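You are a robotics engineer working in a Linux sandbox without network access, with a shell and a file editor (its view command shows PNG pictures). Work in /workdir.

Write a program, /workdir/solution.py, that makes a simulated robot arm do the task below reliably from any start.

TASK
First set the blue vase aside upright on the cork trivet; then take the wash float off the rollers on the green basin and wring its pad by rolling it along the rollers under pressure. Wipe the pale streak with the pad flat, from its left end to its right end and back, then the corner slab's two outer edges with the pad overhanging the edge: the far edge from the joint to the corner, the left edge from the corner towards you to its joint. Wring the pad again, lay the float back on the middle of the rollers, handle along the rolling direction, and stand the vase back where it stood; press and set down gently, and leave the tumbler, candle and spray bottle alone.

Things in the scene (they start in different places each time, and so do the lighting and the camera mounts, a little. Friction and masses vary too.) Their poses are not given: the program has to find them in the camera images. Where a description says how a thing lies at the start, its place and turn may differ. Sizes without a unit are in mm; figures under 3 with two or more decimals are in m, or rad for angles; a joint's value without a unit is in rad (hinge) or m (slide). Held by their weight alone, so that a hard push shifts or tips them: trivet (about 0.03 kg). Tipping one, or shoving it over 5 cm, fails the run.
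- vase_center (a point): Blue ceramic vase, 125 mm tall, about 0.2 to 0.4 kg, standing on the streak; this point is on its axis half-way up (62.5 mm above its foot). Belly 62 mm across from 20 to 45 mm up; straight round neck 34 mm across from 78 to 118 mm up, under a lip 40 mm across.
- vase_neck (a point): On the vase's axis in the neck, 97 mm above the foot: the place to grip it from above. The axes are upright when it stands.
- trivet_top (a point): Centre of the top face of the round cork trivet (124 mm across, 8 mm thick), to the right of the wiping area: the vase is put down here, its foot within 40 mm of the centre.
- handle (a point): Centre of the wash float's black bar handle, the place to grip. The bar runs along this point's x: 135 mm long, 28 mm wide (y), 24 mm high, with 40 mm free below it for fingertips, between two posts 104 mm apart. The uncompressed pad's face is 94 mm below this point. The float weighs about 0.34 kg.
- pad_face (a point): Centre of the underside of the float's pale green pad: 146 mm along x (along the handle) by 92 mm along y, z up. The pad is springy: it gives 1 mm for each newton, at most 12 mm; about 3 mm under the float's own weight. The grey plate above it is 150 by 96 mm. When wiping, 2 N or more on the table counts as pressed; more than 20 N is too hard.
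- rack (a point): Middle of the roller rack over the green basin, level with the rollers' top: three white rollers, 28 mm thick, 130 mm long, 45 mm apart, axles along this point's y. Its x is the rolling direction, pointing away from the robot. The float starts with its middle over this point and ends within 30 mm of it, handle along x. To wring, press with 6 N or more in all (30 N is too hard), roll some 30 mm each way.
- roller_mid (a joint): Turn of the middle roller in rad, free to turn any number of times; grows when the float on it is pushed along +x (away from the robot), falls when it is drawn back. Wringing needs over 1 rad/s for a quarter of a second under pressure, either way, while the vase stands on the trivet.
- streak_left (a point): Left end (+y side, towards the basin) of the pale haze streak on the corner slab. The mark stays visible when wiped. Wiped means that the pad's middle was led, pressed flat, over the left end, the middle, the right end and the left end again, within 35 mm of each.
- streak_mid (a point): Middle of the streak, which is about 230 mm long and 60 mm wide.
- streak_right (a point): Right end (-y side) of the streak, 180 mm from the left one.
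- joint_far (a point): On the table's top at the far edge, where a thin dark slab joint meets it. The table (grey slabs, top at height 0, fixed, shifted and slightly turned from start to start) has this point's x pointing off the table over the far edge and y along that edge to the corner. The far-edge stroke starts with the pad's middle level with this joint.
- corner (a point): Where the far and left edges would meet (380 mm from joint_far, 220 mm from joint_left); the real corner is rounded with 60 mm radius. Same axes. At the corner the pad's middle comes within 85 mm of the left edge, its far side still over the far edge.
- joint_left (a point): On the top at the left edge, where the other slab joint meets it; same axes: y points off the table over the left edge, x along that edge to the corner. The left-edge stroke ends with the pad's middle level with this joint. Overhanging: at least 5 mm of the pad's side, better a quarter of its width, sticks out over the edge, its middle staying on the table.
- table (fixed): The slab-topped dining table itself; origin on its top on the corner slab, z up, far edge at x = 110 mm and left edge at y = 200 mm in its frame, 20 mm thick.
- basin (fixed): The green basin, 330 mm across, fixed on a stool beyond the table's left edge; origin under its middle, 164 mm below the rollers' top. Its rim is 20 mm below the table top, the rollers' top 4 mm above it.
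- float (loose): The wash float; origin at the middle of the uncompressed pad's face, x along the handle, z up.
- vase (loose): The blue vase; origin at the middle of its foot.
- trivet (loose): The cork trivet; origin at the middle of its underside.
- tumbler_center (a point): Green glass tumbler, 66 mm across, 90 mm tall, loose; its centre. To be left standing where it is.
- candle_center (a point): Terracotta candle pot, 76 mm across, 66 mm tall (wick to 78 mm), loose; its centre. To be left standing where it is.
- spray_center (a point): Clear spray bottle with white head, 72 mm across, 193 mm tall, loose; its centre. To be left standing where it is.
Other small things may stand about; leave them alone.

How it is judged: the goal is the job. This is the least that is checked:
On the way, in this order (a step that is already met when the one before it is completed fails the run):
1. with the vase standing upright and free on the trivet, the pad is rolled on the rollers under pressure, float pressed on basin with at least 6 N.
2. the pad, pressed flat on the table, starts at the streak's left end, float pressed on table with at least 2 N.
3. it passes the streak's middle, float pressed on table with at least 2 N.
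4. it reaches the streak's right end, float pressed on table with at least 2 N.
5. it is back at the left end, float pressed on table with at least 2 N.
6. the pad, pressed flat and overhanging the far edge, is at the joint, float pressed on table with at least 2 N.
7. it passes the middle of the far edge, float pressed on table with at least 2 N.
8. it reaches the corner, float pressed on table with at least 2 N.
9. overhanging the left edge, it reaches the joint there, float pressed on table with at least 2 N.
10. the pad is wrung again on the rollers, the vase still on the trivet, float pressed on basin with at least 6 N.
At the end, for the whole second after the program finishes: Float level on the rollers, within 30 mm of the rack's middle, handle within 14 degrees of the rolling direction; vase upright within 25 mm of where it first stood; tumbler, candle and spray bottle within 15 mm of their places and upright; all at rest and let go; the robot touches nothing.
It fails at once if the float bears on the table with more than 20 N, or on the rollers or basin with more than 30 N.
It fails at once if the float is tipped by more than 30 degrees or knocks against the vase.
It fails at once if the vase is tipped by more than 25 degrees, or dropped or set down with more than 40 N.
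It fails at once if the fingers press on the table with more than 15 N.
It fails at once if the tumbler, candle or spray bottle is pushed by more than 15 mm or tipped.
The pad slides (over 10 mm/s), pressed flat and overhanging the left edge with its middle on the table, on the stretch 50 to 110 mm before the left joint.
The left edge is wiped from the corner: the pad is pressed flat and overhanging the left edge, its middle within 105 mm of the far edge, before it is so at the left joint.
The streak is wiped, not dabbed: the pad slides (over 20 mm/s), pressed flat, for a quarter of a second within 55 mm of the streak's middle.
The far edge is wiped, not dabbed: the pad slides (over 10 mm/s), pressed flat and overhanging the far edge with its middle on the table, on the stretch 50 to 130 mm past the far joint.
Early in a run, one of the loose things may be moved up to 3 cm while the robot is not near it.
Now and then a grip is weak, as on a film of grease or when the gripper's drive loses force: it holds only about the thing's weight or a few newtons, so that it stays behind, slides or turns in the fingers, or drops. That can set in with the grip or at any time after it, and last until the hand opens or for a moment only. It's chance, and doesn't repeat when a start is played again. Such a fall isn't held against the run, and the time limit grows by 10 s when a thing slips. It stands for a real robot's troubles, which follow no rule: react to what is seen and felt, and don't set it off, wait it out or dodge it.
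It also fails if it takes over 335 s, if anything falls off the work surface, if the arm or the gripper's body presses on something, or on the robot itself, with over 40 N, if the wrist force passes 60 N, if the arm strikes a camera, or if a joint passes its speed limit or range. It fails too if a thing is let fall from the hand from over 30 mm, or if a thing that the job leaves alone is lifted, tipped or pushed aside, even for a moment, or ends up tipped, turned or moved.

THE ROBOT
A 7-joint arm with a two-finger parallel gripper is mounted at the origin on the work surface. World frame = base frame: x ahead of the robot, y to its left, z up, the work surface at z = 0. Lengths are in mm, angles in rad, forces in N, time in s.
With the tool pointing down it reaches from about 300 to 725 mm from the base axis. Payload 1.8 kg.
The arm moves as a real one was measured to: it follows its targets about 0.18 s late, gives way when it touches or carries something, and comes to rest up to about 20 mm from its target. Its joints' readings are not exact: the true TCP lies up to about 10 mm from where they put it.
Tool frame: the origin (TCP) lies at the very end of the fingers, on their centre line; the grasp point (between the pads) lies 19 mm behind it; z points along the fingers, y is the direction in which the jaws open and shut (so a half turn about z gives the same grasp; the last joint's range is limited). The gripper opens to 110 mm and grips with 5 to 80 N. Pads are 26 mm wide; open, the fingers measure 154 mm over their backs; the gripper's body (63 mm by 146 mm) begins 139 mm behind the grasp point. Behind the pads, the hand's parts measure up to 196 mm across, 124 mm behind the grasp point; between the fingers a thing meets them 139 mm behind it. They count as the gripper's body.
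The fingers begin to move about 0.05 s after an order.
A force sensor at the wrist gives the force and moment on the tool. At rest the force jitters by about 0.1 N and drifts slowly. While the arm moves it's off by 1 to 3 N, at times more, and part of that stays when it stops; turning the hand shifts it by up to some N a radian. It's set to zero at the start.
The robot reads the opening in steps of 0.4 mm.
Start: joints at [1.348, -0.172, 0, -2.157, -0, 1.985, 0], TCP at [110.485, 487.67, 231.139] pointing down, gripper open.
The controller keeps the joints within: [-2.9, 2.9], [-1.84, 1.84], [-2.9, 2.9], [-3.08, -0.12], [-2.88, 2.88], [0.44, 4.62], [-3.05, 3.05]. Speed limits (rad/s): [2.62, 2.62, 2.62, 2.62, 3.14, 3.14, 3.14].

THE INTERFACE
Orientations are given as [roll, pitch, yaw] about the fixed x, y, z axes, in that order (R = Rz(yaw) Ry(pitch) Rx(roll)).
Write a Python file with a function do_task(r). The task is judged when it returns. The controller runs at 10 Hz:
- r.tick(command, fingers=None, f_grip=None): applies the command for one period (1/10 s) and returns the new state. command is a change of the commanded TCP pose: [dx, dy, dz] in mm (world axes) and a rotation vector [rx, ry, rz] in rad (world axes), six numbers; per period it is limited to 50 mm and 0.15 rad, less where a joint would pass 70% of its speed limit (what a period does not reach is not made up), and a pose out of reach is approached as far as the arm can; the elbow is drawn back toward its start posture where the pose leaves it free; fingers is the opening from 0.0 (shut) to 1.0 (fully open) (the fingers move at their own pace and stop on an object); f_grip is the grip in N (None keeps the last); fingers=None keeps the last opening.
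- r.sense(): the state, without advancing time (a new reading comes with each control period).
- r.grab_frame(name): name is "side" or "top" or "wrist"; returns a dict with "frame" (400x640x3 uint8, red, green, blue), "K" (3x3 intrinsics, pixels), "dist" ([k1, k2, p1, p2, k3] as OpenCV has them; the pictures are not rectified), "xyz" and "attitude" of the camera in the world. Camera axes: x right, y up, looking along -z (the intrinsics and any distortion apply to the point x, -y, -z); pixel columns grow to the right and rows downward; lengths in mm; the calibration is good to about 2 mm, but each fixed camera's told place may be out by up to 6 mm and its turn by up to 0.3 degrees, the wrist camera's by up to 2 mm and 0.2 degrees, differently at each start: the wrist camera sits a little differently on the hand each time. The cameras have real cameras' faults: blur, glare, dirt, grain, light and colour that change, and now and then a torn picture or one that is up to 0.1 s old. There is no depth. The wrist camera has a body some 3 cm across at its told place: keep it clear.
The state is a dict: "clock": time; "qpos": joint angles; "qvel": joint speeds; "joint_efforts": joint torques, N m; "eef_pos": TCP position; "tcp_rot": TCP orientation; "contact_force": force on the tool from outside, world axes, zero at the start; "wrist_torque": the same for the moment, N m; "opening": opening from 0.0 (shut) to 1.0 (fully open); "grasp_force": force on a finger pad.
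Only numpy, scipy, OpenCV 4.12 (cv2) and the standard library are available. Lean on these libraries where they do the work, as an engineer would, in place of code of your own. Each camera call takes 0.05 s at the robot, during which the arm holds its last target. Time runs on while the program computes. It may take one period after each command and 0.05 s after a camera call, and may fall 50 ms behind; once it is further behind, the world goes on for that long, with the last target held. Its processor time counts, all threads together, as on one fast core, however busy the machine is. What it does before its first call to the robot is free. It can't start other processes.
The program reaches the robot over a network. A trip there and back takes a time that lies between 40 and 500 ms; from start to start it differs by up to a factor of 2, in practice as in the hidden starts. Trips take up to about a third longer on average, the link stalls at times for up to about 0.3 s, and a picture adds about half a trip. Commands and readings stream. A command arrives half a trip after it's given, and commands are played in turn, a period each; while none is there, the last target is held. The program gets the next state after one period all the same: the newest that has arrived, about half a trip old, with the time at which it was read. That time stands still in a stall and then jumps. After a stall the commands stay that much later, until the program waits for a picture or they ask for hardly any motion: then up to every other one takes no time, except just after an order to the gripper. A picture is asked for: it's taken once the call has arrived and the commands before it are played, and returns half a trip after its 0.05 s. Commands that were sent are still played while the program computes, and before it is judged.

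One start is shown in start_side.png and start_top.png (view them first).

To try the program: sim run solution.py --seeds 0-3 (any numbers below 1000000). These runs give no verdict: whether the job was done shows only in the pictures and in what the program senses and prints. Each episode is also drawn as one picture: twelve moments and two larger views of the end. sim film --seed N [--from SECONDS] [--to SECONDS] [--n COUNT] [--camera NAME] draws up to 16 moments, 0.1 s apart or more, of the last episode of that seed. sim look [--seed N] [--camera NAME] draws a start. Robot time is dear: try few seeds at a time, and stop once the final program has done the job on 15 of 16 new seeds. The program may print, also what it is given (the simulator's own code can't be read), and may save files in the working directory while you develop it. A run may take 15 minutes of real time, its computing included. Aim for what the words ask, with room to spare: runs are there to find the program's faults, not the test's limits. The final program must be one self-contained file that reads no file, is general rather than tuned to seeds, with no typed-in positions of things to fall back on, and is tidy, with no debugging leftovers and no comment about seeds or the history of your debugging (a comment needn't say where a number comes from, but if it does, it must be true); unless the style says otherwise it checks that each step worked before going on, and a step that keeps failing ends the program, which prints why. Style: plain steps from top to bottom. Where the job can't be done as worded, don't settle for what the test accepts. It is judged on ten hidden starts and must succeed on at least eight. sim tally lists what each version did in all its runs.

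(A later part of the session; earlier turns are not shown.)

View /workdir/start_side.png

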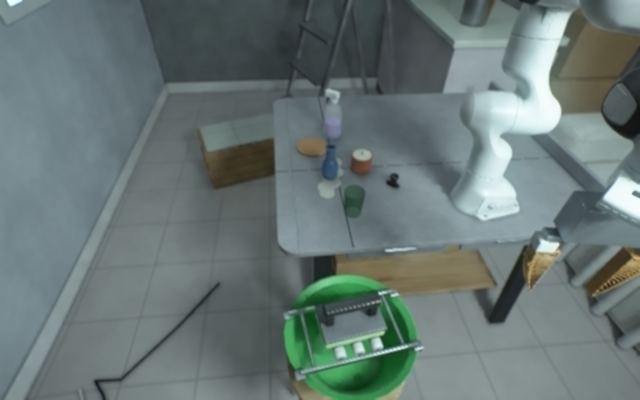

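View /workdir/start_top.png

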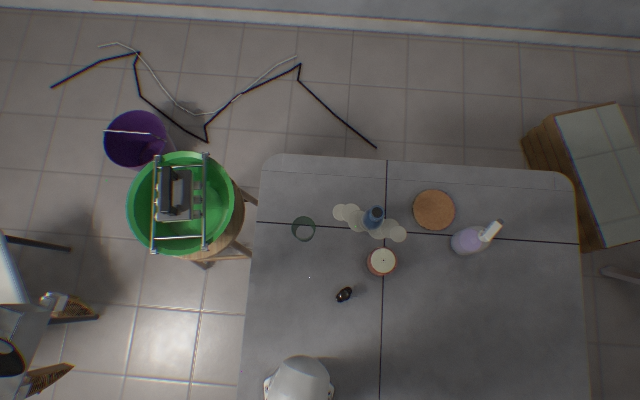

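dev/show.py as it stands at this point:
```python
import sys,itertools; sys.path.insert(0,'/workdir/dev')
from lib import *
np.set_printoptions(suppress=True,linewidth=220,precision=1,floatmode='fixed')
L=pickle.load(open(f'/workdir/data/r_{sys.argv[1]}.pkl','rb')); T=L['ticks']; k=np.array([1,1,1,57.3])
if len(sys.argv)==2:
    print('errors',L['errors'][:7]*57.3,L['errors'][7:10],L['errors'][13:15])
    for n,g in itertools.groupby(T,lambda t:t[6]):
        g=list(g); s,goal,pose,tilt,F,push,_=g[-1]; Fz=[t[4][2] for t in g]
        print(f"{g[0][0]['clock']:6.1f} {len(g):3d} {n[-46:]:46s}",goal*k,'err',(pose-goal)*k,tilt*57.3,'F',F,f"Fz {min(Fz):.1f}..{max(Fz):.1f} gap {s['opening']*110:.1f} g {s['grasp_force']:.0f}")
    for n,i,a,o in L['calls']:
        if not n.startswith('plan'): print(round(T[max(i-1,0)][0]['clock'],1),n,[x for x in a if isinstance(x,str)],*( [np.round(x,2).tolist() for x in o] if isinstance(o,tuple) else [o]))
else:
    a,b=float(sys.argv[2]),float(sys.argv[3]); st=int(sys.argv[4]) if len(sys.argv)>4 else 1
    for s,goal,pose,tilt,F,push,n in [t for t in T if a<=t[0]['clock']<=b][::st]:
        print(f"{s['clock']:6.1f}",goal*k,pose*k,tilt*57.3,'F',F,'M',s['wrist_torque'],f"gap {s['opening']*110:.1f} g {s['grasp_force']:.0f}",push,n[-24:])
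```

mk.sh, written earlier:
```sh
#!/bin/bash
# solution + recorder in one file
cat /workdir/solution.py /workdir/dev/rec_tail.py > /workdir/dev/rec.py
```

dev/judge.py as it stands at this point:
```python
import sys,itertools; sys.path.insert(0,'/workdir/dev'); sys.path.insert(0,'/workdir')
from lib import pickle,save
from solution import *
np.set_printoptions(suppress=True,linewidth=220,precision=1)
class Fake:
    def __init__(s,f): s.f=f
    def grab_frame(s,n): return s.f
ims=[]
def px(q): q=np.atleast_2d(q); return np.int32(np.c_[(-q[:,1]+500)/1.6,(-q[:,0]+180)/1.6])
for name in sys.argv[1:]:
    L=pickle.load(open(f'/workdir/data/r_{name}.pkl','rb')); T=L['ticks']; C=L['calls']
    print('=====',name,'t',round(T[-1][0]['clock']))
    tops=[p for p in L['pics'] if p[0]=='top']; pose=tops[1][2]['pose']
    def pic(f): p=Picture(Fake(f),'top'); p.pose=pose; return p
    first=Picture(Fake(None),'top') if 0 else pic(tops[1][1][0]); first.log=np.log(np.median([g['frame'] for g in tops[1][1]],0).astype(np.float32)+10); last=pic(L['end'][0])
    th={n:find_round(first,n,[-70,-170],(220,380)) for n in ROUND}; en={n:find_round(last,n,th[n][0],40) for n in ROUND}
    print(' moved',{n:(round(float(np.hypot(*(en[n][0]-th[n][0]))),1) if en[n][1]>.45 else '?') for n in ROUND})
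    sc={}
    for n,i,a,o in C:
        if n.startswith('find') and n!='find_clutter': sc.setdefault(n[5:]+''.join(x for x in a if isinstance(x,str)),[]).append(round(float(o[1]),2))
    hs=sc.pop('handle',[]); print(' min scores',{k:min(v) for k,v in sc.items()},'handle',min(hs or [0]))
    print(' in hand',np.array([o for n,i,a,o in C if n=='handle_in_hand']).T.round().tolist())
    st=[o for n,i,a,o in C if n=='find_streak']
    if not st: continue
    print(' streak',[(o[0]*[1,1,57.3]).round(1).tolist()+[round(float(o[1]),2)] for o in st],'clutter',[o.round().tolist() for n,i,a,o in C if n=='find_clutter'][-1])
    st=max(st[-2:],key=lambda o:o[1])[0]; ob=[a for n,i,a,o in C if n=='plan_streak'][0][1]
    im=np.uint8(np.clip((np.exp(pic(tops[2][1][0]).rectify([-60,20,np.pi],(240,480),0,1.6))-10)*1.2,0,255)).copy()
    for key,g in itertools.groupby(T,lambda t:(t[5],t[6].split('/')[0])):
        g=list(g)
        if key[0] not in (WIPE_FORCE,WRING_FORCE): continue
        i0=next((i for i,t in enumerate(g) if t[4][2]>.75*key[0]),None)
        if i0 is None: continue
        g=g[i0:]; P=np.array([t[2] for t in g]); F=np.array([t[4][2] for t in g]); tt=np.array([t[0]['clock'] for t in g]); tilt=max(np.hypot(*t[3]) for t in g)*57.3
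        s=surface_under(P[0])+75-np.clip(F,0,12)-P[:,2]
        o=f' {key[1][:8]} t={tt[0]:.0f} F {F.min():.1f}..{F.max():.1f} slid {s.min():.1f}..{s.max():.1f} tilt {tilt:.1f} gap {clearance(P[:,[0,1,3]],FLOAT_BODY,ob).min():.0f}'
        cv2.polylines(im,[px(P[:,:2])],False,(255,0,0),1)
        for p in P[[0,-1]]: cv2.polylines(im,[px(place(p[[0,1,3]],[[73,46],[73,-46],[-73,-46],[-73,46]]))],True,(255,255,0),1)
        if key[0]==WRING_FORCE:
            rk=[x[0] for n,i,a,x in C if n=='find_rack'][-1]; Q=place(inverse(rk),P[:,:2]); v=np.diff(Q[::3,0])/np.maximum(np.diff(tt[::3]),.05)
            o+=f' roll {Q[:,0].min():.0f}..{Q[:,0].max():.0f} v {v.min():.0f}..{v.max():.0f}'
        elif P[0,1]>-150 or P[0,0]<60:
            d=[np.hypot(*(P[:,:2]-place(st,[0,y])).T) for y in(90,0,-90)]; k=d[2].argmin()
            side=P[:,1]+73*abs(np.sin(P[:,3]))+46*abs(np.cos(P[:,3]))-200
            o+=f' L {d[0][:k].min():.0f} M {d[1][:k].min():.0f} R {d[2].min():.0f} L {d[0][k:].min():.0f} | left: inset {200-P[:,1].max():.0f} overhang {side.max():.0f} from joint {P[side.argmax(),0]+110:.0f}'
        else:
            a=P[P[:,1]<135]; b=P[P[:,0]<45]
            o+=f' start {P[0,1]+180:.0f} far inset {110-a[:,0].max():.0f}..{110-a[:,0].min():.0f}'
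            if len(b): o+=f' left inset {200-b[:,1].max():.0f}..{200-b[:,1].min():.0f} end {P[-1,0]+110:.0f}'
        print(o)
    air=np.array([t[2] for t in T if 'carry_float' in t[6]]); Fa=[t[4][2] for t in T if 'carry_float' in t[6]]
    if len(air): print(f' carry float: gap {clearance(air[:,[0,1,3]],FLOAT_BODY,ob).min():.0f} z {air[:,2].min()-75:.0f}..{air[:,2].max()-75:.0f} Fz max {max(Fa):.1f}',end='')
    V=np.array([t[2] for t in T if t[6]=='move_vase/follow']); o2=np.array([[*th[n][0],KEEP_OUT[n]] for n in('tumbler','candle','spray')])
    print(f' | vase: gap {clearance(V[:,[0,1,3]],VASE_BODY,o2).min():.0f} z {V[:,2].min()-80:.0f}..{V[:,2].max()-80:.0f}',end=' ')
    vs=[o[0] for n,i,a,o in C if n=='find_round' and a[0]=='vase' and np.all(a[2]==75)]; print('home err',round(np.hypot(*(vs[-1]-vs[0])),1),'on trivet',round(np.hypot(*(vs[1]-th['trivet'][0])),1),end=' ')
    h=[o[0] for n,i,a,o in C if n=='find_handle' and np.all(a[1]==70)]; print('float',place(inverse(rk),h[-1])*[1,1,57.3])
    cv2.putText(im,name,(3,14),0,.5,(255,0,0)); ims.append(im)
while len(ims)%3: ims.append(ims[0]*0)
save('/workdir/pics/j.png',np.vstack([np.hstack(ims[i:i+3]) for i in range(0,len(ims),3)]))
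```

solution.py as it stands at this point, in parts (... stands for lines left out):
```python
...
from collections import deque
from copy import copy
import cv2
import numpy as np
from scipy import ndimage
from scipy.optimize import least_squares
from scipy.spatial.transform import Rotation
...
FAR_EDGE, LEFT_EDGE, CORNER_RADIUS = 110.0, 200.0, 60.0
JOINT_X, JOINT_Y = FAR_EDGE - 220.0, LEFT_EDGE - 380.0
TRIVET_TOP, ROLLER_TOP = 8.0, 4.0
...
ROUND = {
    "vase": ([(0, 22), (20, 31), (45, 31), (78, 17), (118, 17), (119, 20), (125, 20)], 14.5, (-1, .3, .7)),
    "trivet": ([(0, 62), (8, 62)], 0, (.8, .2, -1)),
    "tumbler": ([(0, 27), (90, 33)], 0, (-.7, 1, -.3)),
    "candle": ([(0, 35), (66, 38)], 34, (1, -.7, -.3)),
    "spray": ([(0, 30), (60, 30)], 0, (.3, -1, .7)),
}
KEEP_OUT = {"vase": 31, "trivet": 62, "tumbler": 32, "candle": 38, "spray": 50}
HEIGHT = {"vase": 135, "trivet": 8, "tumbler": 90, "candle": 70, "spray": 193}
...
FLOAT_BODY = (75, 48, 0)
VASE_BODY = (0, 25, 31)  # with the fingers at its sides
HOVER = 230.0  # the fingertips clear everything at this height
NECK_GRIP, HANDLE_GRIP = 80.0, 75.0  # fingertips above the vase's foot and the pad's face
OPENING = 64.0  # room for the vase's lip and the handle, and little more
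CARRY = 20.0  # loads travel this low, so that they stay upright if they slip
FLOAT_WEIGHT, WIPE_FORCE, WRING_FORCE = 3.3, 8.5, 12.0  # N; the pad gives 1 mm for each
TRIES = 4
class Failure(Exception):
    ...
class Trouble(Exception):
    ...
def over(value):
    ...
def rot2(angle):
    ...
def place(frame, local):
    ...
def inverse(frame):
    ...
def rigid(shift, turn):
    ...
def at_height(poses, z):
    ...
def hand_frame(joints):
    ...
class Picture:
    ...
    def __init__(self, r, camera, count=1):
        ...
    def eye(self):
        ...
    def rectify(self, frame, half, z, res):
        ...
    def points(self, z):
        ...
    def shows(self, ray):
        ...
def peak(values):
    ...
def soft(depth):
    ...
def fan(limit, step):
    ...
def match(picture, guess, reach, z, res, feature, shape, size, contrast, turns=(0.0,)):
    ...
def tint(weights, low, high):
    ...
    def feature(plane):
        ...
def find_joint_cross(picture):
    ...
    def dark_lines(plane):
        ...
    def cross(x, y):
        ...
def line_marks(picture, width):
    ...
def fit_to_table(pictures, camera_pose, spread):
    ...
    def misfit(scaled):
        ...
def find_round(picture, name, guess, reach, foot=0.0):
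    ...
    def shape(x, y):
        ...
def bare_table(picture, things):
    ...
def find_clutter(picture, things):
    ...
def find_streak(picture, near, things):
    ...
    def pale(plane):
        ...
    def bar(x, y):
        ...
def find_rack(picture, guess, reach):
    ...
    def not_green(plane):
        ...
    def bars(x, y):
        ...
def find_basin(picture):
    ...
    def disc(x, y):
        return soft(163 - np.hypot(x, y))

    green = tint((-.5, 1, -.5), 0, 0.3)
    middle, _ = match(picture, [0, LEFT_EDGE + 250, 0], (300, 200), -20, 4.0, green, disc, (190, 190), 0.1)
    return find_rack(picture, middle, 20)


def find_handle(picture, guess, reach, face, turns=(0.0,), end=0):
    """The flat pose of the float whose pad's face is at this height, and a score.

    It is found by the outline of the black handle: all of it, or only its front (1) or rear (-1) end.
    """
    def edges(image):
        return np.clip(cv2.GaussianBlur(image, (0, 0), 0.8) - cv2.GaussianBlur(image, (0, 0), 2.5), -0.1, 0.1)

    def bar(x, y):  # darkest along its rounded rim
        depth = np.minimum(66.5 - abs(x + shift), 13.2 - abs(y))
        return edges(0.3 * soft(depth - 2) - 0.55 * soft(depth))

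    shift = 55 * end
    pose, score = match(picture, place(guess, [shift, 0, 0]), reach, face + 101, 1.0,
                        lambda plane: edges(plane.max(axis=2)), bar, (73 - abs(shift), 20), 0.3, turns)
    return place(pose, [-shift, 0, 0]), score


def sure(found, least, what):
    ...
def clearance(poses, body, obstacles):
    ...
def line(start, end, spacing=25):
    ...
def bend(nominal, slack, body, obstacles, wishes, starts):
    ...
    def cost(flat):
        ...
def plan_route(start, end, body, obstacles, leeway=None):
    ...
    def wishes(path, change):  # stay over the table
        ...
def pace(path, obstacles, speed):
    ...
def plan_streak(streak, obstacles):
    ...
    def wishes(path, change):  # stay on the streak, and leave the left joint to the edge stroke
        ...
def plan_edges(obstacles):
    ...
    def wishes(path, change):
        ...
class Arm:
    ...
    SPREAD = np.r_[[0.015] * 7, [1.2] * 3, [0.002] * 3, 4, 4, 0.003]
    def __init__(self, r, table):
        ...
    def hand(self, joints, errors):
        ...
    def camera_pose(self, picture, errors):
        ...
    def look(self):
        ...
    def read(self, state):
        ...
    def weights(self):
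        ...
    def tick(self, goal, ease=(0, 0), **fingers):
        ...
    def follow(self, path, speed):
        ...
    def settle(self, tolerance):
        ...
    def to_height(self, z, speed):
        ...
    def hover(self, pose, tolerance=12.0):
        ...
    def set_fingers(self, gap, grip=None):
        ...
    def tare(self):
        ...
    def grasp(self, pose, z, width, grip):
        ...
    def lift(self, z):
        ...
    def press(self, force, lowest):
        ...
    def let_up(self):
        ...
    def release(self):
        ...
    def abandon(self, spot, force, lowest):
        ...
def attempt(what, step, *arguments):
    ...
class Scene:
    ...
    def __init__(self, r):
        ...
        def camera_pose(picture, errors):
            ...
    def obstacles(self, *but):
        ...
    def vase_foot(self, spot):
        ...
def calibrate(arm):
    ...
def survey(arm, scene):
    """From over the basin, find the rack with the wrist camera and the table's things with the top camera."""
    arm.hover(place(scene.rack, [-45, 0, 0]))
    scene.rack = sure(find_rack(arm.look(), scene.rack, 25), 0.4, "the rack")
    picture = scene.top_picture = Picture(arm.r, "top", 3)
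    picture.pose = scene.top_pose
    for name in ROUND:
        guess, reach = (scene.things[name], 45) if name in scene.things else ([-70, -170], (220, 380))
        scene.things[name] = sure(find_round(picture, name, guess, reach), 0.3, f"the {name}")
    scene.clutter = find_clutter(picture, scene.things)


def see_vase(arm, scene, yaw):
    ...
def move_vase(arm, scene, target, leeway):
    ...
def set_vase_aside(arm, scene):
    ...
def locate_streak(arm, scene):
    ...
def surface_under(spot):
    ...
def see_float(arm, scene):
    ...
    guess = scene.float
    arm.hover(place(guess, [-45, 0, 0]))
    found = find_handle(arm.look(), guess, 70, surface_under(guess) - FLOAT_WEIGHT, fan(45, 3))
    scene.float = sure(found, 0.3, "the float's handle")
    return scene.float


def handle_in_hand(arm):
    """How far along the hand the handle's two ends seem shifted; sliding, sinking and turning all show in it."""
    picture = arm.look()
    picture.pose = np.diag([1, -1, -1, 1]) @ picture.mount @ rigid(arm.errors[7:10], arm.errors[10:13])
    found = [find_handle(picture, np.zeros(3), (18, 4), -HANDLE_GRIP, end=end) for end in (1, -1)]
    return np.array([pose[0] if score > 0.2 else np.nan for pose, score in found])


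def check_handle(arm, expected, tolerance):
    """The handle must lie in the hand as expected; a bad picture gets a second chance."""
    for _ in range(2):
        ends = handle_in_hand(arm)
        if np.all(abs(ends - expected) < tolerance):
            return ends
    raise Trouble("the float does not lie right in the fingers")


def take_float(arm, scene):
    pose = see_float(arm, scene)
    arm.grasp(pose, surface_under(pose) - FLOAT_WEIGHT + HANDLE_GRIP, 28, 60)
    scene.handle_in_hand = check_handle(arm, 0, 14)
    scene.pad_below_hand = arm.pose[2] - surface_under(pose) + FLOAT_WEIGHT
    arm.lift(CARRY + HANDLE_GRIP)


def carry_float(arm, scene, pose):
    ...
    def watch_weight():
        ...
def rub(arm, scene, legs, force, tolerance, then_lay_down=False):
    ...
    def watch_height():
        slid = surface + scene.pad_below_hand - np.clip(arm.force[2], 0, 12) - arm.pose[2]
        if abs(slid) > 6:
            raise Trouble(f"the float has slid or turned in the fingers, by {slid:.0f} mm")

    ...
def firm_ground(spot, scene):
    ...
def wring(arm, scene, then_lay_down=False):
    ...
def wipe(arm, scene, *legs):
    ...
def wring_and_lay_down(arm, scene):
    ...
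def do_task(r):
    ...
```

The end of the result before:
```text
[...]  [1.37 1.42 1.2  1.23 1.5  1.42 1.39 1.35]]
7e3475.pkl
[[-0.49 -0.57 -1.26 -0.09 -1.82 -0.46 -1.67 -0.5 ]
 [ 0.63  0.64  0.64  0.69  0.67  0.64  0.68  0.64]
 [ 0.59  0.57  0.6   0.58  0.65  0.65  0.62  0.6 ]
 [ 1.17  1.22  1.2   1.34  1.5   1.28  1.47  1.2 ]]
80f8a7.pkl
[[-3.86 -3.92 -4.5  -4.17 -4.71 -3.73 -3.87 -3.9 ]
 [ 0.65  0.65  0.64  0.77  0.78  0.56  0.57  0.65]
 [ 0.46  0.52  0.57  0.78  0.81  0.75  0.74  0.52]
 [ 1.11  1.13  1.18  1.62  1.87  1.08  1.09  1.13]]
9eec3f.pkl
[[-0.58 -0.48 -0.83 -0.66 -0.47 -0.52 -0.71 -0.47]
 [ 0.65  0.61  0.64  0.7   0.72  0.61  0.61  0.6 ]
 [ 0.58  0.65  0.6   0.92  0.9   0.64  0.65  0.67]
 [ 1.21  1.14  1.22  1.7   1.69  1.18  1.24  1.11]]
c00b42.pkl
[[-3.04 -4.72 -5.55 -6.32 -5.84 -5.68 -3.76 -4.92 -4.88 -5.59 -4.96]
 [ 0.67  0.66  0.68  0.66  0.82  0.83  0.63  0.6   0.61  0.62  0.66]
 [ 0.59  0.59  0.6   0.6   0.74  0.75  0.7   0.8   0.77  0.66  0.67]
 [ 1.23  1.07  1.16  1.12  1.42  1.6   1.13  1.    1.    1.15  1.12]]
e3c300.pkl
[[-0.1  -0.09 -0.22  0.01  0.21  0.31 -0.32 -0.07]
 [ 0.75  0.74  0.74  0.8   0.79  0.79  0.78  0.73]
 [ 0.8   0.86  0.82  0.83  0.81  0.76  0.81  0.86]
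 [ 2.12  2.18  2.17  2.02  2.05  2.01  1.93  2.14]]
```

```bash
cd /workdir; python3 - <<'E'
s=open('solution.py').read()
def rep(a,b):
    global s
    assert s.count(a)==1,(s.count(a),a); s=s.replace(a,b)
rep('''face, turns=(0.0,), end=0):
    """The flat pose of the float whose pad's face is at this height, and a score.

    It is found by the outline of the black handle: all of it, or only its front (1) or rear (-1) end.
    """''','''face, turns=(0.0,), front_only=False):
    """The flat pose of the float whose pad's face is at this height, by its black handle's outline, and a score."""''')
rep("shift = 55 * end","shift = 55 if front_only else 0")
rep("(73 - abs(shift), 20)","(73 - shift, 20)")
a=s.index('def handle_in_hand'); b=s.index('def take_float')
s=s[:a]+'''def handle_in_hand(arm):
    """How far forward the handle lies in the hand, or None if it is gone or looks smaller for having sunk."""
    picture = arm.look()
    picture.pose = np.diag([1, -1, -1, 1]) @ picture.mount @ rigid(arm.errors[7:10], arm.errors[10:13])
    (pose, score), (_, score_if_sunk) = [
        find_handle(picture, np.zeros(3), (18, 4), -HANDLE_GRIP - sunk, front_only=True) for sunk in (4, 24)]
    return pose[0] if score > max(0.3, score_if_sunk / 1.06) else None


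def check_handle(arm, expected, tolerance):
    """The handle must lie in the hand as expected; a bad picture gets a second chance."""
    for _ in range(2):
        shift = handle_in_hand(arm)
        if shift is not None and abs(shift - expected) < tolerance:
            return shift
    raise Trouble("the float does not lie right in the fingers")


'''+s[b:]
rep("if abs(slid) > 6:","if not -6 < slid < 9:")
rep('''        guess, reach = (scene.things[name], 45) if name in scene.things else ([-70, -170], (220, 380))
        scene.things[name] = sure(find_round(picture, name, guess, reach), 0.3, f"the {name}")
''','''        guess, reach = (scene.things[name], 45) if name in scene.things else ([-170, -220], (310, 420))
        scene.things[name] = sure(find_round(picture, name, guess, reach), 0.33, f"the {name}")
''')
open('solution.py','w').write(s)
s=open('dev/judge.py').read()
s=s.replace("np.array([o for n,i,a,o in C if n=='handle_in_hand']).T.round().tolist()","[None if o is None else round(o) for n,i,a,o in C if n=='handle_in_hand']").replace("[-70,-170],(220,380)","[-170,-220],(310,420)")
s=s.replace("    tops=[p for p in L['pics'] if p[0]=='top'];","    tops=[p for p in L['pics'] if p[0]=='top']\n    if len(tops)<2: continue\n   ")
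s=s.replace("print(' moved'","print(' at',{n:th[n][0].round().tolist() for n in ROUND}); print(' moved'")
open('dev/judge.py','w').write(s)
E
dev/mk.sh; time sim run dev/rec.py --seeds 21,23,24,25 | tee dev/r.log; python3 dev/judge.py $(grep saved dev/r.log | awk '{print $2}')
```

View /workdir/pics/j.png

```text
seed 21: ran (177.47 s, 4.61 s of it while the program computed)
  peaks (forces smoothed over 0.04 s; joint_speed as a share of its limit): {'wrist_N': 12.13, 'joint_speed': 0.4}
  printed:
    Done.
    saved 2e238c
seed 23: ran (196.06 s, 3.72 s of it while the program computed)
  peaks (forces smoothed over 0.04 s; joint_speed as a share of its limit): {'wrist_N': 12.04, 'joint_speed': 0.38}
  printed:
    Done.
    saved 5e81f7
seed 24: ran (216.49 s, 5.5 s of it while the program computed)
  peaks (forces smoothed over 0.04 s; joint_speed as a share of its limit): {'wrist_N': 12.57, 'joint_speed': 0.4}
  printed:
    Trouble while wringing the pad: the float has slid or turned in the fingers, by 9 mm.
    Done.
    saved b90b80
seed 25: ran (192.06 s, 4.1 s of it while the program computed)
  peaks (forces smoothed over 0.04 s; joint_speed as a share of its limit): {'wrist_N': 12.03, 'joint_speed': 0.38}
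  printed:
    Done.
    saved 59cd79
seed 21 drawn, picture: /workdir/pics/film_33_21.png
seed 23 drawn, picture: /workdir/pics/film_33_23.png
seed 24 drawn, picture: /workdir/pics/film_33_24.png
seed 25 drawn, picture: /workdir/pics/film_33_25.png
4 run
===== 2e238c t 174
 at {'vase': [-73.0, -178.0], 'trivet': [-132.0, -305.0], 'tumbler': [-209.0, 31.0], 'candle': [-308.0, -242.0], 'spray': [18.0, -381.0]}
 moved {'vase': '?', 'trivet': 4.6, 'tumbler': 0.2, 'candle': 0.6, 'spray': '?'}
 min scores {'joint_cross': 0.63, 'rack': 0.7, 'basin': 0.7, 'roundvase': 0.78, 'roundtrivet': 0.6, 'roundtumbler': 0.87, 'roundcandle': 0.89, 'roundspray': 0.94, 'streak': 0.8} handle 0.45
 in hand [-2, -1, -1, -2, -2, -1, -2, -2]
 streak [[-53.2, -150.9, -28.0, 0.85], [-53.9, -149.7, -29.4, 0.8]] clutter [[-288.0, -111.0, 19.0]]
 wring t=65 F 9.6..13.8 slid -1.8..-0.7 tilt 1.3 gap 324 roll -34..33 v -57..42
 wipe t=89 F 6.7..9.6 slid -3.1..-1.4 tilt 0.8 gap 6 L 2 M 2 R 34 L 1 | left: inset 271 overhang -194 from joint 103
 wipe t=112 F 6.6..10.3 slid -2.4..-1.0 tilt 1.0 gap 69 start -1 far inset 13..29 left inset 22..24 end 3
 wring_an t=136 F 9.2..12.9 slid -1.8..-0.7 tilt 1.1 gap 325 roll -33..30 v -50..37
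 carry float: gap 69 z 11..27 Fz max 0.8 | vase: gap 80 z 22..24 home err 1.1 on trivet 7.1 float [-0.8 -4.2 -0.1]
===== 5e81f7 t 193
 at {'vase': [-79.0, 1.0], 'trivet': [30.0, -394.0], 'tumbler': [-186.0, 63.0], 'candle': [-129.0, -198.0], 'spray': [-70.0, -515.0]}
 moved {'vase': '?', 'trivet': 0.1, 'tumbler': 1.9, 'candle': 0.2, 'spray': 1.7}
 min scores {'joint_cross': 0.56, 'rack': 0.75, 'basin': 0.75, 'roundvase': 0.77, 'roundtrivet': 0.58, 'roundtumbler': 0.92, 'roundcandle': 0.89, 'roundspray': 0.94, 'streak': 0.87} handle 0.39
 in hand [-3, -3, -3, -3, -3, -3, -3, -3]
 streak [[-83.2, -18.2, -12.9, 0.87], [-83.0, -16.3, -12.0, 0.88]] clutter [[-280.0, -114.0, 15.0]]
 wring t=77 F 9.0..13.7 slid -0.8..1.0 tilt 1.4 gap 286 roll -35..33 v -59..46
 wipe t=98 F 7.0..10.2 slid -0.8..0.8 tilt 1.0 gap 10 L 1 M 4 R 25 L 1 | left: inset 126 overhang -45 from joint 47
 wipe t=120 F 6.8..10.2 slid -0.7..0.8 tilt 1.2 gap 32 start 3 far inset 13..30 left inset 22..25 end -1
 wring_an t=145 F 9.1..13.5 slid -0.1..1.2 tilt 1.3 gap 285 roll -35..32 v -56..47
 carry float: gap 34 z 15..28 Fz max 0.6 | vase: gap 27 z 23..26 home err 2.9 on trivet 6.9 float [ 2.  -3.7 -0.1]
===== b90b80 t 213
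 at {'vase': [-8.0, -154.0], 'trivet': [-39.0, -386.0], 'tumbler': [-156.0, -228.0], 'candle': [-181.0, 14.0], 'spray': [16.0, -496.0]}
 moved {'vase': 5.8, 'trivet': 1.7, 'tumbler': 0.6, 'candle': 0.2, 'spray': 2.9}
 min scores {'joint_cross': 0.65, 'rack': 0.7, 'basin': 0.7, 'roundvase': 0.75, 'roundtrivet': 0.58, 'roundtumbler': 0.94, 'roundcandle': 0.84, 'roundspray': 0.91, 'streak': 0.87} handle 0.49
 in hand [2, 1, 1, 1, 1, 1, 1, 0, 1]
 streak [[7.2, -141.5, -25.9, 0.87], [6.6, -142.4, -26.6, 0.88]] clutter [[-275.0, -101.0, 11.0]]
 wring t=75 F 9.2..11.7 slid 0.5..9.8 tilt 1.6 gap 336 roll 0..35 v -10..51
 wring t=99 F 9.2..13.6 slid -2.1..-0.3 tilt 1.4 gap 334 roll -29..35 v -63..46
 wipe t=123 F 6.6..11.5 slid -3.1..-0.8 tilt 1.7 gap 24 L 1 M 2 R 2 L 1 | left: inset 260 overhang -174 from joint 158
 wipe t=144 F 6.6..10.3 slid -2.8..-0.6 tilt 1.4 gap 75 start 1 far inset 13..30 left inset 20..26 end -0
 wring_an t=170 F 9.2..13.4 slid -2.0..-0.3 tilt 1.5 gap 334 roll -35..33 v -62..46
 carry float: gap 79 z 13..27 Fz max 1.0 | vase: gap 48 z 23..26 home err 1.5 on trivet 11.9 float [ 0.3 -3.1  0.1]
===== 59cd79 t 189
 at {'vase': [-48.0, 97.0], 'trivet': [-56.0, -407.0], 'tumbler': [-125.0, -115.0], 'candle': [-157.0, -6.0], 'spray': [72.0, -369.0]}
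 moved {'vase': '?', 'trivet': 0.1, 'tumbler': 0.1, 'candle': 0.1, 'spray': 0.5}
 min scores {'joint_cross': 0.73, 'rack': 0.78, 'basin': 0.78, 'roundvase': 0.82, 'roundtrivet': 0.58, 'roundtumbler': 0.85, 'roundcandle': 0.85, 'roundspray': 0.92, 'streak': 0.87} handle 0.42
 in hand [2, 2, 2, 1, 1, 1, 1, 2]
 streak [[-52.4, 67.4, -5.2, 0.87], [-51.9, 67.6, -5.2, 0.88]] clutter [[-272.0, -87.0, 21.0], [-289.0, -69.0, 15.0]]
 wring t=72 F 9.2..13.3 slid -1.0..7.3 tilt 1.5 gap 337 roll -33..36 v -53..42
 wipe t=92 F 6.8..9.9 slid 5.6..6.7 tilt 0.9 gap 20 L 24 M 14 R 16 L 27 | left: inset 67 overhang 6 from joint 64
 wipe t=115 F 6.7..10.4 slid 5.5..7.0 tilt 1.3 gap 63 start 0 far inset 17..30 left inset 20..26 end 0
 wring_an t=141 F 9.5..13.1 slid 5.1..7.3 tilt 1.5 gap 338 roll -34..32 v -55..38
 carry float: gap 45 z 12..26 Fz max 0.6 | vase: gap 26 z 22..26 home err 1.9 on trivet 9.1 float [ 1.8  0.4 -0.6]

real	6m1.762s
user	0m0.047s
sys	0m0.016s
```

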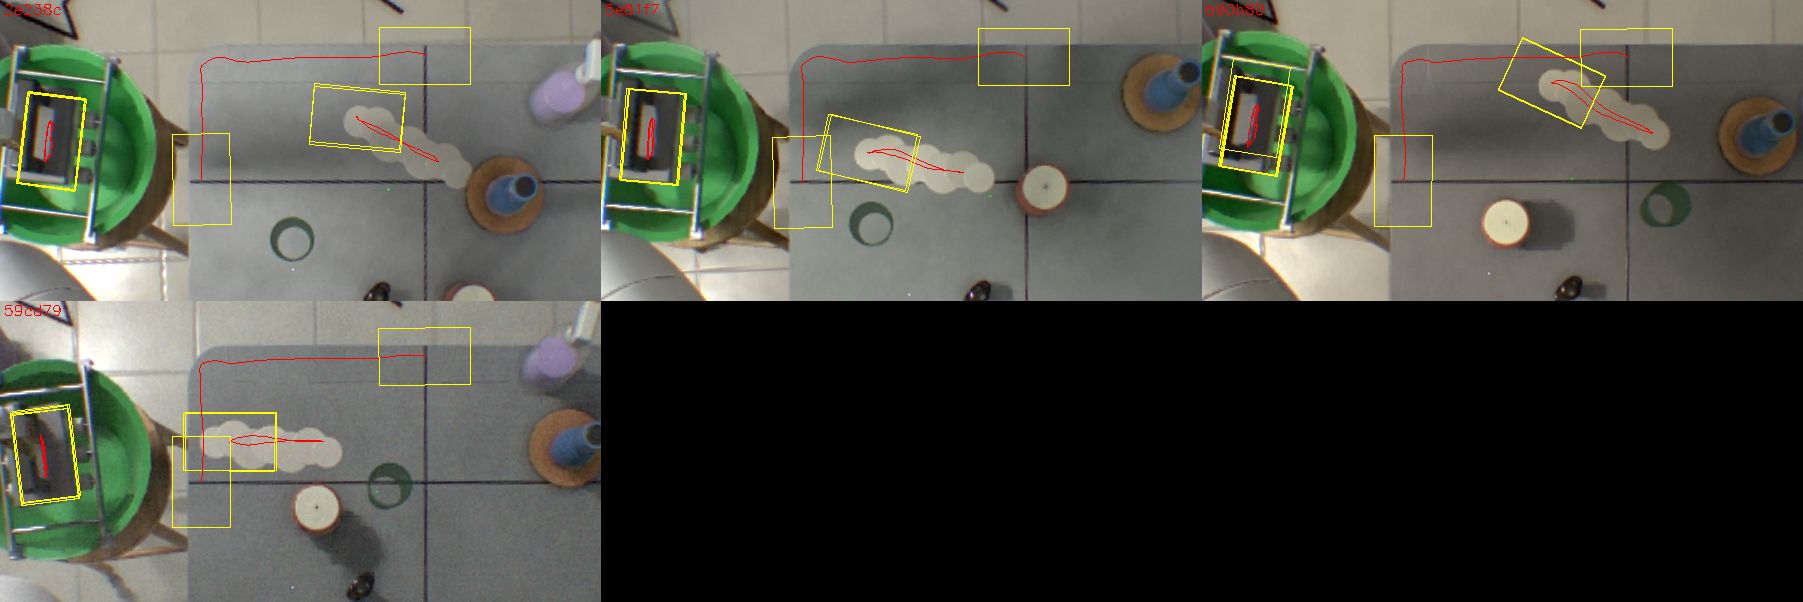

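```bash
cd /workdir; python3 dev/show.py b90b80 66 80 3 | cut -c1-135; python3 dev/show.py 59cd79 64 84 4 | cut -c1-135; python3 dev/show.py 2e238c | grep "trivet"; python3 - <<'E'
import pickle,glob,itertools
for p in sorted(glob.glob('/workdir/data/r_*')):
    T=pickle.load(open(p,'rb'))['ticks']
    print(p[-10:],[(k,round(list(g)[0][0]['clock'])) for k,g in itertools.groupby([t for t in T if t[0]['grasp_force']>5 and 'set_fing' not in t[6]],lambda t:(round(t[0]['opening']*110,1),round(t[0]['grasp_force']/5)*5))])
E
```

```text
  66.0 [-16.7 419.6  75.7  -9.8] [-13.3 422.1  83.5  -9.8] [-0.0  0.1] F [-0.4 -0.0  2.3] M [0.0 0.0 0.0] gap 64.1 g 0 None /take_float
  66.4 [-16.7 419.6  75.7  -9.8] [-15.3 420.5  76.7  -9.8] [-0.1  0.1] F [-0.4 -0.1  2.4] M [ 0.0  0.0 -0.0] gap 64.1 g 0 None /take_fl
  66.7 [-16.7 419.6  75.7  -9.8] [-15.5 420.5  76.2  -9.8] [-0.1  0.1] F [0.0 0.1 0.1] M [ 0.0  0.0 -0.0] gap 64.1 g 0 None _float/gras
  67.0 [-16.7 419.6  75.7  -9.8] [-15.4 420.6  76.0  -9.8] [-0.1  0.1] F [0.1 0.1 0.1] M [ 0.0  0.0 -0.0] gap 35.0 g 0 None _float/gras
  67.3 [-16.7 419.6  75.7  -9.8] [-15.4 420.5  75.7  -9.8] [-0.0  0.1] F [0.1 0.1 0.4] M [-0.0  0.1 -0.0] gap 24.5 g 60 None _float/gra
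  68.1 [-16.7 419.6  75.9  -9.8] [-15.4 420.5  75.1  -9.8] [-0.0  0.0] F [-0.0 -0.1  0.8] M [-0.0  0.1 -0.0] gap 24.5 g 60 None at/lift
  68.3 [-16.7 419.6  81.0  -9.8] [-15.4 420.5  75.1  -9.8] [-0.0  0.0] F [-0.1 -0.0  1.0] M [-0.1  0.1 -0.0] gap 24.5 g 60 None at/lift
  68.7 [-16.7 419.6  92.7  -9.8] [-15.4 420.5  75.1  -9.8] [-0.0  0.0] F [-0.2 -0.1  1.0] M [-0.1  0.1 -0.0] gap 24.5 g 60 None at/lift
  69.0 [-16.7 419.6  97.8  -9.8] [-14.6 421.0  77.7  -9.8] [ 0.1 -0.2] F [-0.4 -0.5 -0.1] M [-0.2  0.2 -0.0] gap 24.5 g 60 None at/lift
  69.3 [-16.7 419.6  98.0  -9.8] [-13.0 422.5  83.5  -9.8] [ 0.4 -0.6] F [ 0.0  0.0 -2.9] M [ 0.0  0.1 -0.0] gap 24.5 g 60 None b/take_
  69.6 [-16.7 419.6  98.0  -9.8] [-11.8 423.5  87.4  -9.8] [ 0.7 -0.8] F [-0.0  0.1 -3.1] M [-0.0  0.1 -0.0] gap 24.5 g 60 None b/take_
  69.9 [-16.7 419.6  98.0  -9.8] [-12.6 422.9  86.8  -9.8] [ 0.6 -0.7] F [ 0.1  0.1 -3.0] M [-0.0  0.1 -0.0] gap 24.5 g 60 None b/take_
  70.1 [-16.7 419.6  98.0  -9.8] [-13.4 422.1  87.6  -9.8] [ 0.6 -0.7] F [ 0.2  0.3 -3.2] M [-0.0  0.1 -0.0] gap 24.5 g 60 None b/take_
  70.5 [-16.7 419.6  98.0  -9.8] [-16.0 420.1  93.9  -9.8] [ 0.4 -0.5] F [ 0.1  0.1 -3.1] M [-0.0  0.1 -0.0] gap 24.5 g 60 None b/take_
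  70.8 [-16.7 419.6  98.0  -9.8] [-17.7 418.7  97.0  -9.8] [ 0.2 -0.3] F [-0.0  0.1 -3.0] M [-0.0  0.1 -0.0] gap 24.5 g 60 None b/take_
  71.3 [-16.7 419.6  97.6  -9.8] [-19.3 417.5  97.6  -9.8] [ 0.0 -0.0] F [-0.0 -0.0 -0.0] M [ 0.0  0.0 -0.0] gap 24.5 g 60 None g/rub/c
  71.7 [-19.3 417.9  95.0  -9.7] [-19.5 417.3  97.6  -9.8] [-0.0  0.0] F [ 0.1 -0.1 -0.0] M [ 0.0  0.0 -0.0] gap 24.5 g 60 None g/rub/c
  71.9 [-22.4 415.9  95.0  -9.6] [-19.5 417.3  97.6  -9.8] [-0.0  0.0] F [ 0.2 -0.1 -0.1] M [ 0.0  0.0 -0.0] gap 24.5 g 60 None g/rub/c
  72.2 [-22.4 415.9  92.5  -9.6] [-19.9 417.8  97.5  -9.6] [-0.0  0.0] F [-0.0  0.1  0.0] M [ 0.0  0.0 -0.0] gap 24.5 g 60 12.0 wring/r
  72.3 [-22.4 415.9  85.0  -9.6] [-20.4 417.6  97.1  -9.6] [-0.0  0.1] F [-0.0  0.0  0.3] M [ 0.0  0.0 -0.0] gap 24.5 g 60 12.0 wring/r
  72.8 [-22.4 415.9  77.5  -9.6] [-23.5 415.4  93.7  -9.6] [-0.3  0.4] F [0.0 0.1 0.2] M [ 0.0  0.0 -0.0] gap 24.5 g 60 12.0 wring/rub/
  73.2 [-22.4 415.9  70.0  -9.6] [-26.8 412.5  89.9  -9.6] [-0.6  0.8] F [ 0.1 -0.1  0.3] M [ 0.0  0.0 -0.0] gap 24.5 g 60 12.0 wring/r
  73.4 [-22.4 415.9  62.5  -9.6] [-30.7 409.3  85.0  -9.6] [-1.0  1.2] F [0.1 0.1 0.4] M [ 0.1  0.0 -0.0] gap 24.5 g 60 12.0 wring/rub/
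  73.7 [-22.4 415.9  55.0  -9.6] [-30.2 409.7  78.6  -9.6] [-0.9  1.2] F [-0.2 -0.1  1.0] M [-0.1  0.1 -0.0] gap 24.5 g 60 12.0 wring/r
  74.0 [-22.4 415.9  48.0  -9.6] [-27.4 411.5  75.6  -9.7] [-0.6  0.8] F [-0.8 -0.8  3.2] M [-0.3  0.3 -0.0] gap 24.5 g 60 12.0 wring/r
  74.3 [-22.4 415.9  43.0  -9.6] [-24.8 413.1  72.6  -9.7] [-0.4  0.5] F [-1.4 -1.6  5.8] M [-0.5  0.5 -0.0] gap 24.5 g 60 12.0 wring/r
  74.7 [-22.4 415.9  39.9  -9.6] [-22.8 414.1  69.6  -9.7] [-0.2  0.2] F [-1.8 -2.2  8.4] M [-0.9  0.7 -0.0] gap 24.5 g 60 12.0 wring/r
  75.0 [-22.4 415.9  38.7  -9.6] [-22.0 414.1  67.8  -9.7] [-0.0 -0.0] F [-2.2 -2.9 10.6] M [-1.1  0.8 -0.1] gap 24.5 g 60 12.0 wring/r
  75.2 [-19.8 415.5  38.3  -9.6] [-21.4 414.1  66.5  -9.8] [ 0.1 -0.2] F [-2.2 -3.3 11.6] M [-1.1  0.8 -0.1] gap 24.5 g 60 12.0 wring/r
  75.5 [ -8.9 413.7  38.1  -9.6] [-21.1 414.1  64.7  -9.7] [ 0.2 -0.3] F [-2.1 -3.3 11.7] M [-1.2  0.6 -0.1] gap 24.5 g 60 12.0 wring/r
  75.8 [  3.7 411.5  37.8  -9.6] [-20.8 414.0  64.4  -9.7] [ 0.2 -0.3] F [-2.2 -3.3 11.6] M [-1.0  0.8 -0.1] gap 24.5 g 60 12.0 wring/r
  76.1 [  9.0 410.6  37.3  -9.6] [-17.1 413.3  63.3  -9.6] [ 0.2 -0.5] F [-2.5 -2.4 11.2] M [-0.8  0.8 -0.1] gap 24.5 g 60 12.0 wring/r
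  76.4 [  9.1 410.6  36.7  -9.6] [ -2.7 411.0  62.3  -9.5] [ 0.3 -1.0] F [-2.6 -2.7 11.3] M [-1.1  0.7 -0.1] gap 24.5 g 60 12.0 wring/r
  76.8 [  9.1 410.6  36.3  -9.6] [  9.5 410.4  60.7  -9.5] [ 0.5 -1.4] F [-1.6 -3.4 11.5] M [-1.3  0.6 -0.1] gap 24.5 g 60 12.0 wring/r
  77.0 [  9.1 410.6  36.1  -9.6] [ 11.5 411.6  59.9  -9.5] [ 0.5 -1.4] F [-1.5 -3.9 11.7] M [-1.3  0.6 -0.1] gap 24.5 g 60 12.0 wring/r
  77.3 [  6.4 411.1  35.8  -9.6] [ 12.8 412.4  59.7  -9.5] [ 0.5 -1.4] F [-1.6 -3.7 11.6] M [-1.2  0.5 -0.1] gap 24.5 g 60 12.0 wring/r
  77.6 [ -5.4 413.1  35.4  -9.6] [ 12.9 412.4  59.7  -9.6] [ 0.4 -1.1] F [-1.5 -3.5 11.5] M [-1.1  0.5 -0.0] gap 24.5 g 60 12.0 wring/r
  78.0 [-20.0 415.5  35.0  -9.6] [ 12.5 412.3  59.6  -9.6] [ 0.3 -1.0] F [-1.0 -3.5 11.5] M [-1.1  0.1 -0.0] gap 24.5 g 60 12.0 wring/r
  78.2 [-34.5 418.0  34.6  -9.6] [ 11.5 412.8  59.4  -9.5] [ 0.3 -0.9] F [ 0.4 -3.7 11.6] M [-1.4 -0.3 -0.1] gap 24.5 g 60 12.0 wring/r
  78.5 [-44.1 419.6  53.6  -9.6] [  2.1 417.1  55.9  -8.8] [ 0.1 -0.5] F [ 1.2 -4.4 12.5] M [-1.9 -0.4 -0.1] gap 24.5 g 60 None wring/r
  78.8 [-41.0 419.1  53.6  -9.6] [-12.7 420.2  56.8  -8.2] [-0.0  0.1] F [ 1.8 -4.2 12.9] M [-1.0 -0.7 -0.1] gap 24.5 g 60 None wring/r
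  79.1 [-28.9 417.0  53.6  -9.6] [-26.5 422.3  62.0  -8.3] [0.1 0.4] F [ 1.8 -2.5 10.3] M [-0.2 -0.7 -0.1] gap 24.5 g 60 None wring/rub
  79.4 [-22.6 416.0  53.6  -9.6] [-32.3 421.8  63.6  -8.6] [0.3 0.8] F [1.9 0.0 5.7] M [ 0.1 -0.8  0.0] gap 24.5 g 60 None wring/rub/ab
  79.8 [-22.4 415.9  59.6  -9.6] [-32.0 421.6  63.6  -8.9] [0.5 0.9] F [1.3 0.8 5.8] M [ 0.5 -0.3  0.1] gap 24.5 g 60 None ndon/release
  64.6 [-74.7 424.2  75.9   9.2] [-75.3 423.6  77.0   9.3] [-0.2 -0.2] F [-0.4  0.3  0.2] M [ 0.1  0.2 -0.0] gap 24.5 g 60 None at/lift
  65.0 [-74.7 424.2  84.8   9.2] [-75.3 423.5  77.0   9.3] [-0.2 -0.2] F [-0.7  0.3  0.4] M [ 0.1  0.2 -0.0] gap 24.5 g 60 None at/lift
  65.4 [-74.7 424.2  97.1   9.2] [-74.7 423.7  77.5   9.3] [-0.2 -0.2] F [-1.0  0.0  0.2] M [-0.2  0.4 -0.0] gap 24.5 g 60 None at/lift
  65.8 [-74.7 424.2  98.0   9.2] [-69.4 425.6  81.9   9.1] [ 0.2 -0.7] F [-0.2 -0.1 -2.5] M [ 0.0  0.1 -0.0] gap 24.5 g 60 None b/take_
  66.1 [-74.7 424.2  98.0   9.2] [-68.9 426.2  82.7   9.2] [ 0.2 -0.8] F [-0.0  0.2 -3.2] M [-0.0  0.1 -0.0] gap 24.5 g 60 None b/take_
  66.6 [-74.7 424.2  98.0   9.2] [-69.6 427.6  84.4   9.2] [ 0.4 -0.8] F [ 0.0  0.1 -3.3] M [ 0.0  0.1 -0.0] gap 24.5 g 60 None b/take_
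  67.0 [-74.7 424.2  98.0   9.2] [-72.3 425.9  91.3   9.2] [ 0.3 -0.5] F [-0.1  0.0 -3.2] M [-0.0  0.1  0.0] gap 24.5 g 60 None b/take_
  67.4 [-74.7 424.2  98.0   9.2] [-74.6 423.8  95.8   9.2] [ 0.1 -0.2] F [-0.1  0.0 -3.4] M [0.0 0.1 0.0] gap 24.5 g 60 None b/take_flo
  68.0 [-74.7 424.2  97.6   9.2] [-75.8 423.0  97.8   9.2] [ 0.0 -0.0] F [ 0.0 -0.0 -0.0] M [0.0 0.0 0.0] gap 24.5 g 60 None g/rub/carr
  68.5 [-70.4 427.1  95.0   7.7] [-75.7 423.2  98.3   9.2] [0.0 0.0] F [ 0.1 -0.1 -0.2] M [0.0 0.0 0.0] gap 24.5 g 60 None g/rub/carry_
  68.8 [-69.1 428.0  95.0   7.2] [-74.2 423.4  99.4   8.9] [0.2 0.0] F [-0.1 -0.1 -0.1] M [ 0.0  0.0 -0.0] gap 24.5 g 60 None g/rub/car
  69.2 [-69.1 428.0  95.0   7.2] [-72.1 424.7 100.5   8.7] [ 0.3 -0.0] F [ 0.1 -0.2 -0.2] M [-0.0  0.0  0.0] gap 24.5 g 60 None g/rub/c
  69.6 [-69.1 428.0  85.0   7.2] [-73.7 425.1  98.1   8.9] [0.1 0.1] F [ 0.1 -0.1  0.3] M [ 0.0  0.0 -0.0] gap 24.5 g 60 12.0 wring/rub
  70.0 [-69.1 428.0  75.0   7.2] [-74.9 423.3  89.5   8.4] [-0.4  0.7] F [0.2 0.2 0.5] M [ 0.0 -0.0  0.0] gap 24.5 g 60 12.0 wring/rub/
  70.5 [-69.1 428.0  65.0   7.2] [-75.1 423.1  80.5   7.6] [-0.8  1.2] F [-0.1 -0.1  0.5] M [-0.0  0.1  0.0] gap 24.5 g 60 12.0 wring/r
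  70.7 [-69.1 428.0  55.6   7.2] [-74.0 424.0  78.6   7.4] [-0.8  1.2] F [-0.6 -0.7  2.9] M [-0.2  0.1 -0.0] gap 24.5 g 60 12.0 wring/r
  71.2 [-69.1 428.0  48.9   7.2] [-69.9 426.2  74.1   7.2] [-0.4  0.7] F [-1.0 -1.7  6.2] M [-0.7  0.4 -0.0] gap 24.5 g 60 12.0 wring/r
  71.6 [-69.1 428.0  44.8   7.2] [-66.7 427.8  71.1   7.1] [-0.1  0.4] F [-1.2 -2.4  8.6] M [-1.1  0.5 -0.0] gap 24.5 g 60 12.0 wring/r
  72.0 [-69.0 428.0  42.8   7.2] [-64.7 429.1  69.4   7.1] [0.1 0.1] F [-1.3 -3.2 10.5] M [-1.3  0.5 -0.0] gap 24.5 g 60 12.0 wring/rub
  72.4 [-59.9 429.1  42.3   7.2] [-64.4 429.2  67.5   7.1] [ 0.3 -0.1] F [-0.8 -3.8 11.4] M [-1.4  0.2 -0.0] gap 24.5 g 60 12.0 wring/r
  72.8 [-42.8 431.3  41.7   7.2] [-63.8 429.2  66.8   7.1] [ 0.3 -0.3] F [-1.1 -3.2 11.4] M [-0.8  0.5  0.0] gap 24.5 g 60 12.0 wring/r
  73.2 [-37.4 432.0  40.8   7.2] [-51.0 431.2  66.4   6.5] [ 0.5 -0.8] F [-1.9 -2.7 11.1] M [-1.0  0.4  0.0] gap 24.5 g 60 12.0 wring/r
  73.5 [-37.4 432.0  40.4   7.2] [-39.1 433.7  64.6   6.1] [ 0.7 -1.2] F [-0.6 -3.3 11.6] M [-1.2  0.2 -0.0] gap 24.5 g 60 12.0 wring/r
  74.0 [-37.6 432.0  40.0   7.2] [-35.3 434.5  63.6   6.2] [ 0.7 -1.3] F [-0.5 -3.3 11.7] M [-1.2  0.2 -0.1] gap 24.5 g 60 12.0 wring/r
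  74.4 [-47.3 430.7  39.7   7.2] [-33.5 435.1  63.3   6.7] [ 0.7 -1.3] F [-0.4 -2.8 11.6] M [-0.9  0.2 -0.1] gap 24.5 g 60 12.0 wring/r
  74.8 [-66.7 428.3  39.2   7.2] [-34.0 435.0  63.2   7.0] [ 0.6 -1.1] F [ 0.6 -2.3 11.4] M [-0.8 -0.5 -0.1] gap 24.5 g 60 12.0 wring/r
  75.2 [-86.2 425.8  40.1   7.2] [-43.8 434.1  60.2   7.4] [ 0.3 -0.6] F [ 2.1 -2.8 13.2] M [-0.8 -0.9 -0.1] gap 24.5 g 60 12.0 wring/r
  75.6 [-99.9 424.1  40.1   7.2] [-64.1 431.8  61.2   8.4] [-0.1  0.1] F [ 3.0 -1.7 11.8] M [-0.2 -0.9 -0.2] gap 24.5 g 60 12.0 wring/r
  76.0 [-100.9  423.9   38.9    7.2] [-82.4 429.2  62.1   8.5] [-0.5  0.6] F [ 2.1 -0.1 10.5] M [ 0.3 -0.8 -0.1] gap 24.5 g 60 12.0 wri
  76.4 [-100.9  423.9   37.5    7.2] [-85.8 428.7  61.7   8.2] [-0.4  0.5] F [ 1.6  0.9 10.6] M [ 0.5 -0.7  0.0] gap 24.5 g 60 12.0 wri
  76.8 [-100.9  423.9   36.6    7.2] [-87.5 428.5  61.1   7.9] [-0.1  0.2] F [ 1.9  0.9 11.3] M [ 0.5 -0.8  0.1] gap 24.5 g 60 12.0 wri
  77.2 [-100.9  423.9   36.2    7.2] [-94.8 427.4  60.9   7.7] [ 0.1 -0.0] F [ 1.7  1.9 11.7] M [ 0.7 -0.6  0.1] gap 24.5 g 60 12.0 wri
  77.7 [-100.9  423.9   36.1    7.2] [-99.9 426.6  60.8   7.5] [ 0.2 -0.0] F [ 1.4  2.2 11.7] M [ 0.9 -0.5  0.1] gap 24.5 g 60 12.0 wri
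  78.0 [-100.7  424.0   35.8    7.2] [-101.6  426.3   60.9    7.4] [ 0.2 -0.0] F [ 1.1  2.5 11.7] M [ 1.0 -0.4  0.1] gap 24.5 g 60 12.0
  78.4 [-91.6 425.1  35.4   7.2] [-101.8  426.2   60.8    7.3] [0.2 0.0] F [ 1.0  2.7 11.6] M [ 1.0 -0.4  0.1] gap 24.5 g 60 12.0 wring
  78.8 [-74.6 427.3  35.1   7.2] [-101.6  426.0   60.8    7.3] [0.2 0.0] F [ 0.7  2.9 11.8] M [ 1.2 -0.0  0.1] gap 24.5 g 60 12.0 wring
  79.2 [-69.1 428.0  34.7   7.2] [-95.4 425.1  61.7   6.6] [ 0.5 -0.1] F [-2.1  2.9 11.5] M [0.8 0.7 0.1] gap 24.5 g 60 12.0 wring/rub/
  79.6 [-69.1 428.0  34.4   7.2] [-85.3 425.7  60.7   6.0] [ 0.6 -0.3] F [-2.0  2.2 11.9] M [0.5 0.6 0.1] gap 24.5 g 60 12.0 wring/rub/
  80.0 [-69.1 428.0  34.5   7.2] [-84.0 426.0  60.5   6.0] [ 0.6 -0.3] F [-2.1  1.0 12.1] M [0.3 0.6 0.0] gap 24.5 g 60 12.0 wring/rub/
  80.4 [-69.1 428.0  34.4   7.2] [-78.4 426.7  60.6   6.3] [ 0.5 -0.1] F [-2.1  0.9 11.9] M [ 0.3  0.5 -0.1] gap 24.5 g 60 12.0 wring/r
  80.8 [-69.1 428.0  34.5   7.2] [-73.3 427.3  60.5   6.6] [0.3 0.1] F [-1.7  0.5 12.1] M [ 0.2  0.5 -0.1] gap 24.5 g 60 12.0 wring/rub
  81.2 [-69.1 428.0  34.7   7.2] [-69.7 427.6  60.5   6.9] [0.2 0.1] F [-1.6  0.2 12.3] M [ 0.1  0.4 -0.1] gap 24.5 g 60 12.0 wring/rub
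  82.1 [-69.1 428.0  59.3   7.2] [-69.2 427.7  61.4   6.9] [0.1 0.2] F [-1.3  0.0 11.7] M [ 0.2  0.2 -0.1] gap 24.5 g 60 None ing/rub/t
  82.5 [-69.1 428.0  75.8   7.2] [-69.0 427.5  66.8   7.1] [-0.2  0.5] F [-0.3  0.4  6.5] M [ 0.4 -0.1 -0.0] gap 24.5 g 60 None ing/rub
  82.9 [-69.1 428.0  92.2   7.2] [-68.3 427.5  71.3   7.3] [-0.3  0.5] F [0.1 0.6 4.1] M [ 0.4 -0.4 -0.0] gap 24.5 g 60 None ing/rub/to
  83.3 [-69.1 428.0  95.0   7.2] [-72.4 423.2  81.1   7.4] [-1.0  1.1] F [0.0 0.2 0.2] M [ 0.1 -0.0 -0.0] gap 24.5 g 60 None wring/rub/
  83.7 [-69.1 428.0  95.0   7.2] [-71.7 423.8  86.7   7.4] [-0.8  0.9] F [0.1 0.2 0.2] M [ 0.1 -0.0 -0.0] gap 24.5 g 60 None wring/rub/
16.7 find_round ['trivet'] [-132.19, -304.5] 0.9800000190734863
40.2 find_round ['trivet'] [-131.08, -306.08] 0.6100000143051147
48.1 find_round ['trivet'] [-132.15, -304.25] 0.6000000238418579
0313c7.pkl [((33.6, 30), 28), ((25.6, 60), 62), ((33.6, 30), 181)]
0feb15.pkl [((33.6, 30), 30), ((25.6, 60), 87), ((33.6, 30), 235)]
2e238c.pkl [((34.0, 30), 28), ((25.6, 60), 59), ((34.0, 30), 162)]
56ad34.pkl [((33.6, 30), 30), ((25.6, 60), 70), ((33.6, 30), 172)]
59cd79.pkl [((33.6, 30), 27), ((24.5, 60), 65), ((31.5, 30), 168)]
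5e81f7.pkl [((33.6, 30), 29), ((25.6, 60), 70), ((33.6, 30), 173)]
79396d.pkl [((33.6, 30), 42), ((25.6, 60), 88)]
7e3475.pkl [((33.6, 30), 29), ((25.6, 60), 71), ((33.6, 30), 178)]
80f8a7.pkl [((33.6, 30), 32), ((25.6, 60), 70), ((33.6, 30), 175)]
9eec3f.pkl [((34.0, 30), 30), ((25.6, 60), 64), ((33.6, 30), 174)]
b90b80.pkl [((33.6, 30), 32), ((24.5, 60), 68), ((25.9, 25), 92), ((24.5, 60), 92), ((31.5, 30), 198)]
c00b42.pkl [((33.6, 30), 34), ((25.6, 60), 75), ((33.6, 30), 246)]
e3c300.pkl [((33.6, 30), 29), ((25.6, 60), 65), ((33.6, 30), 168)]
```

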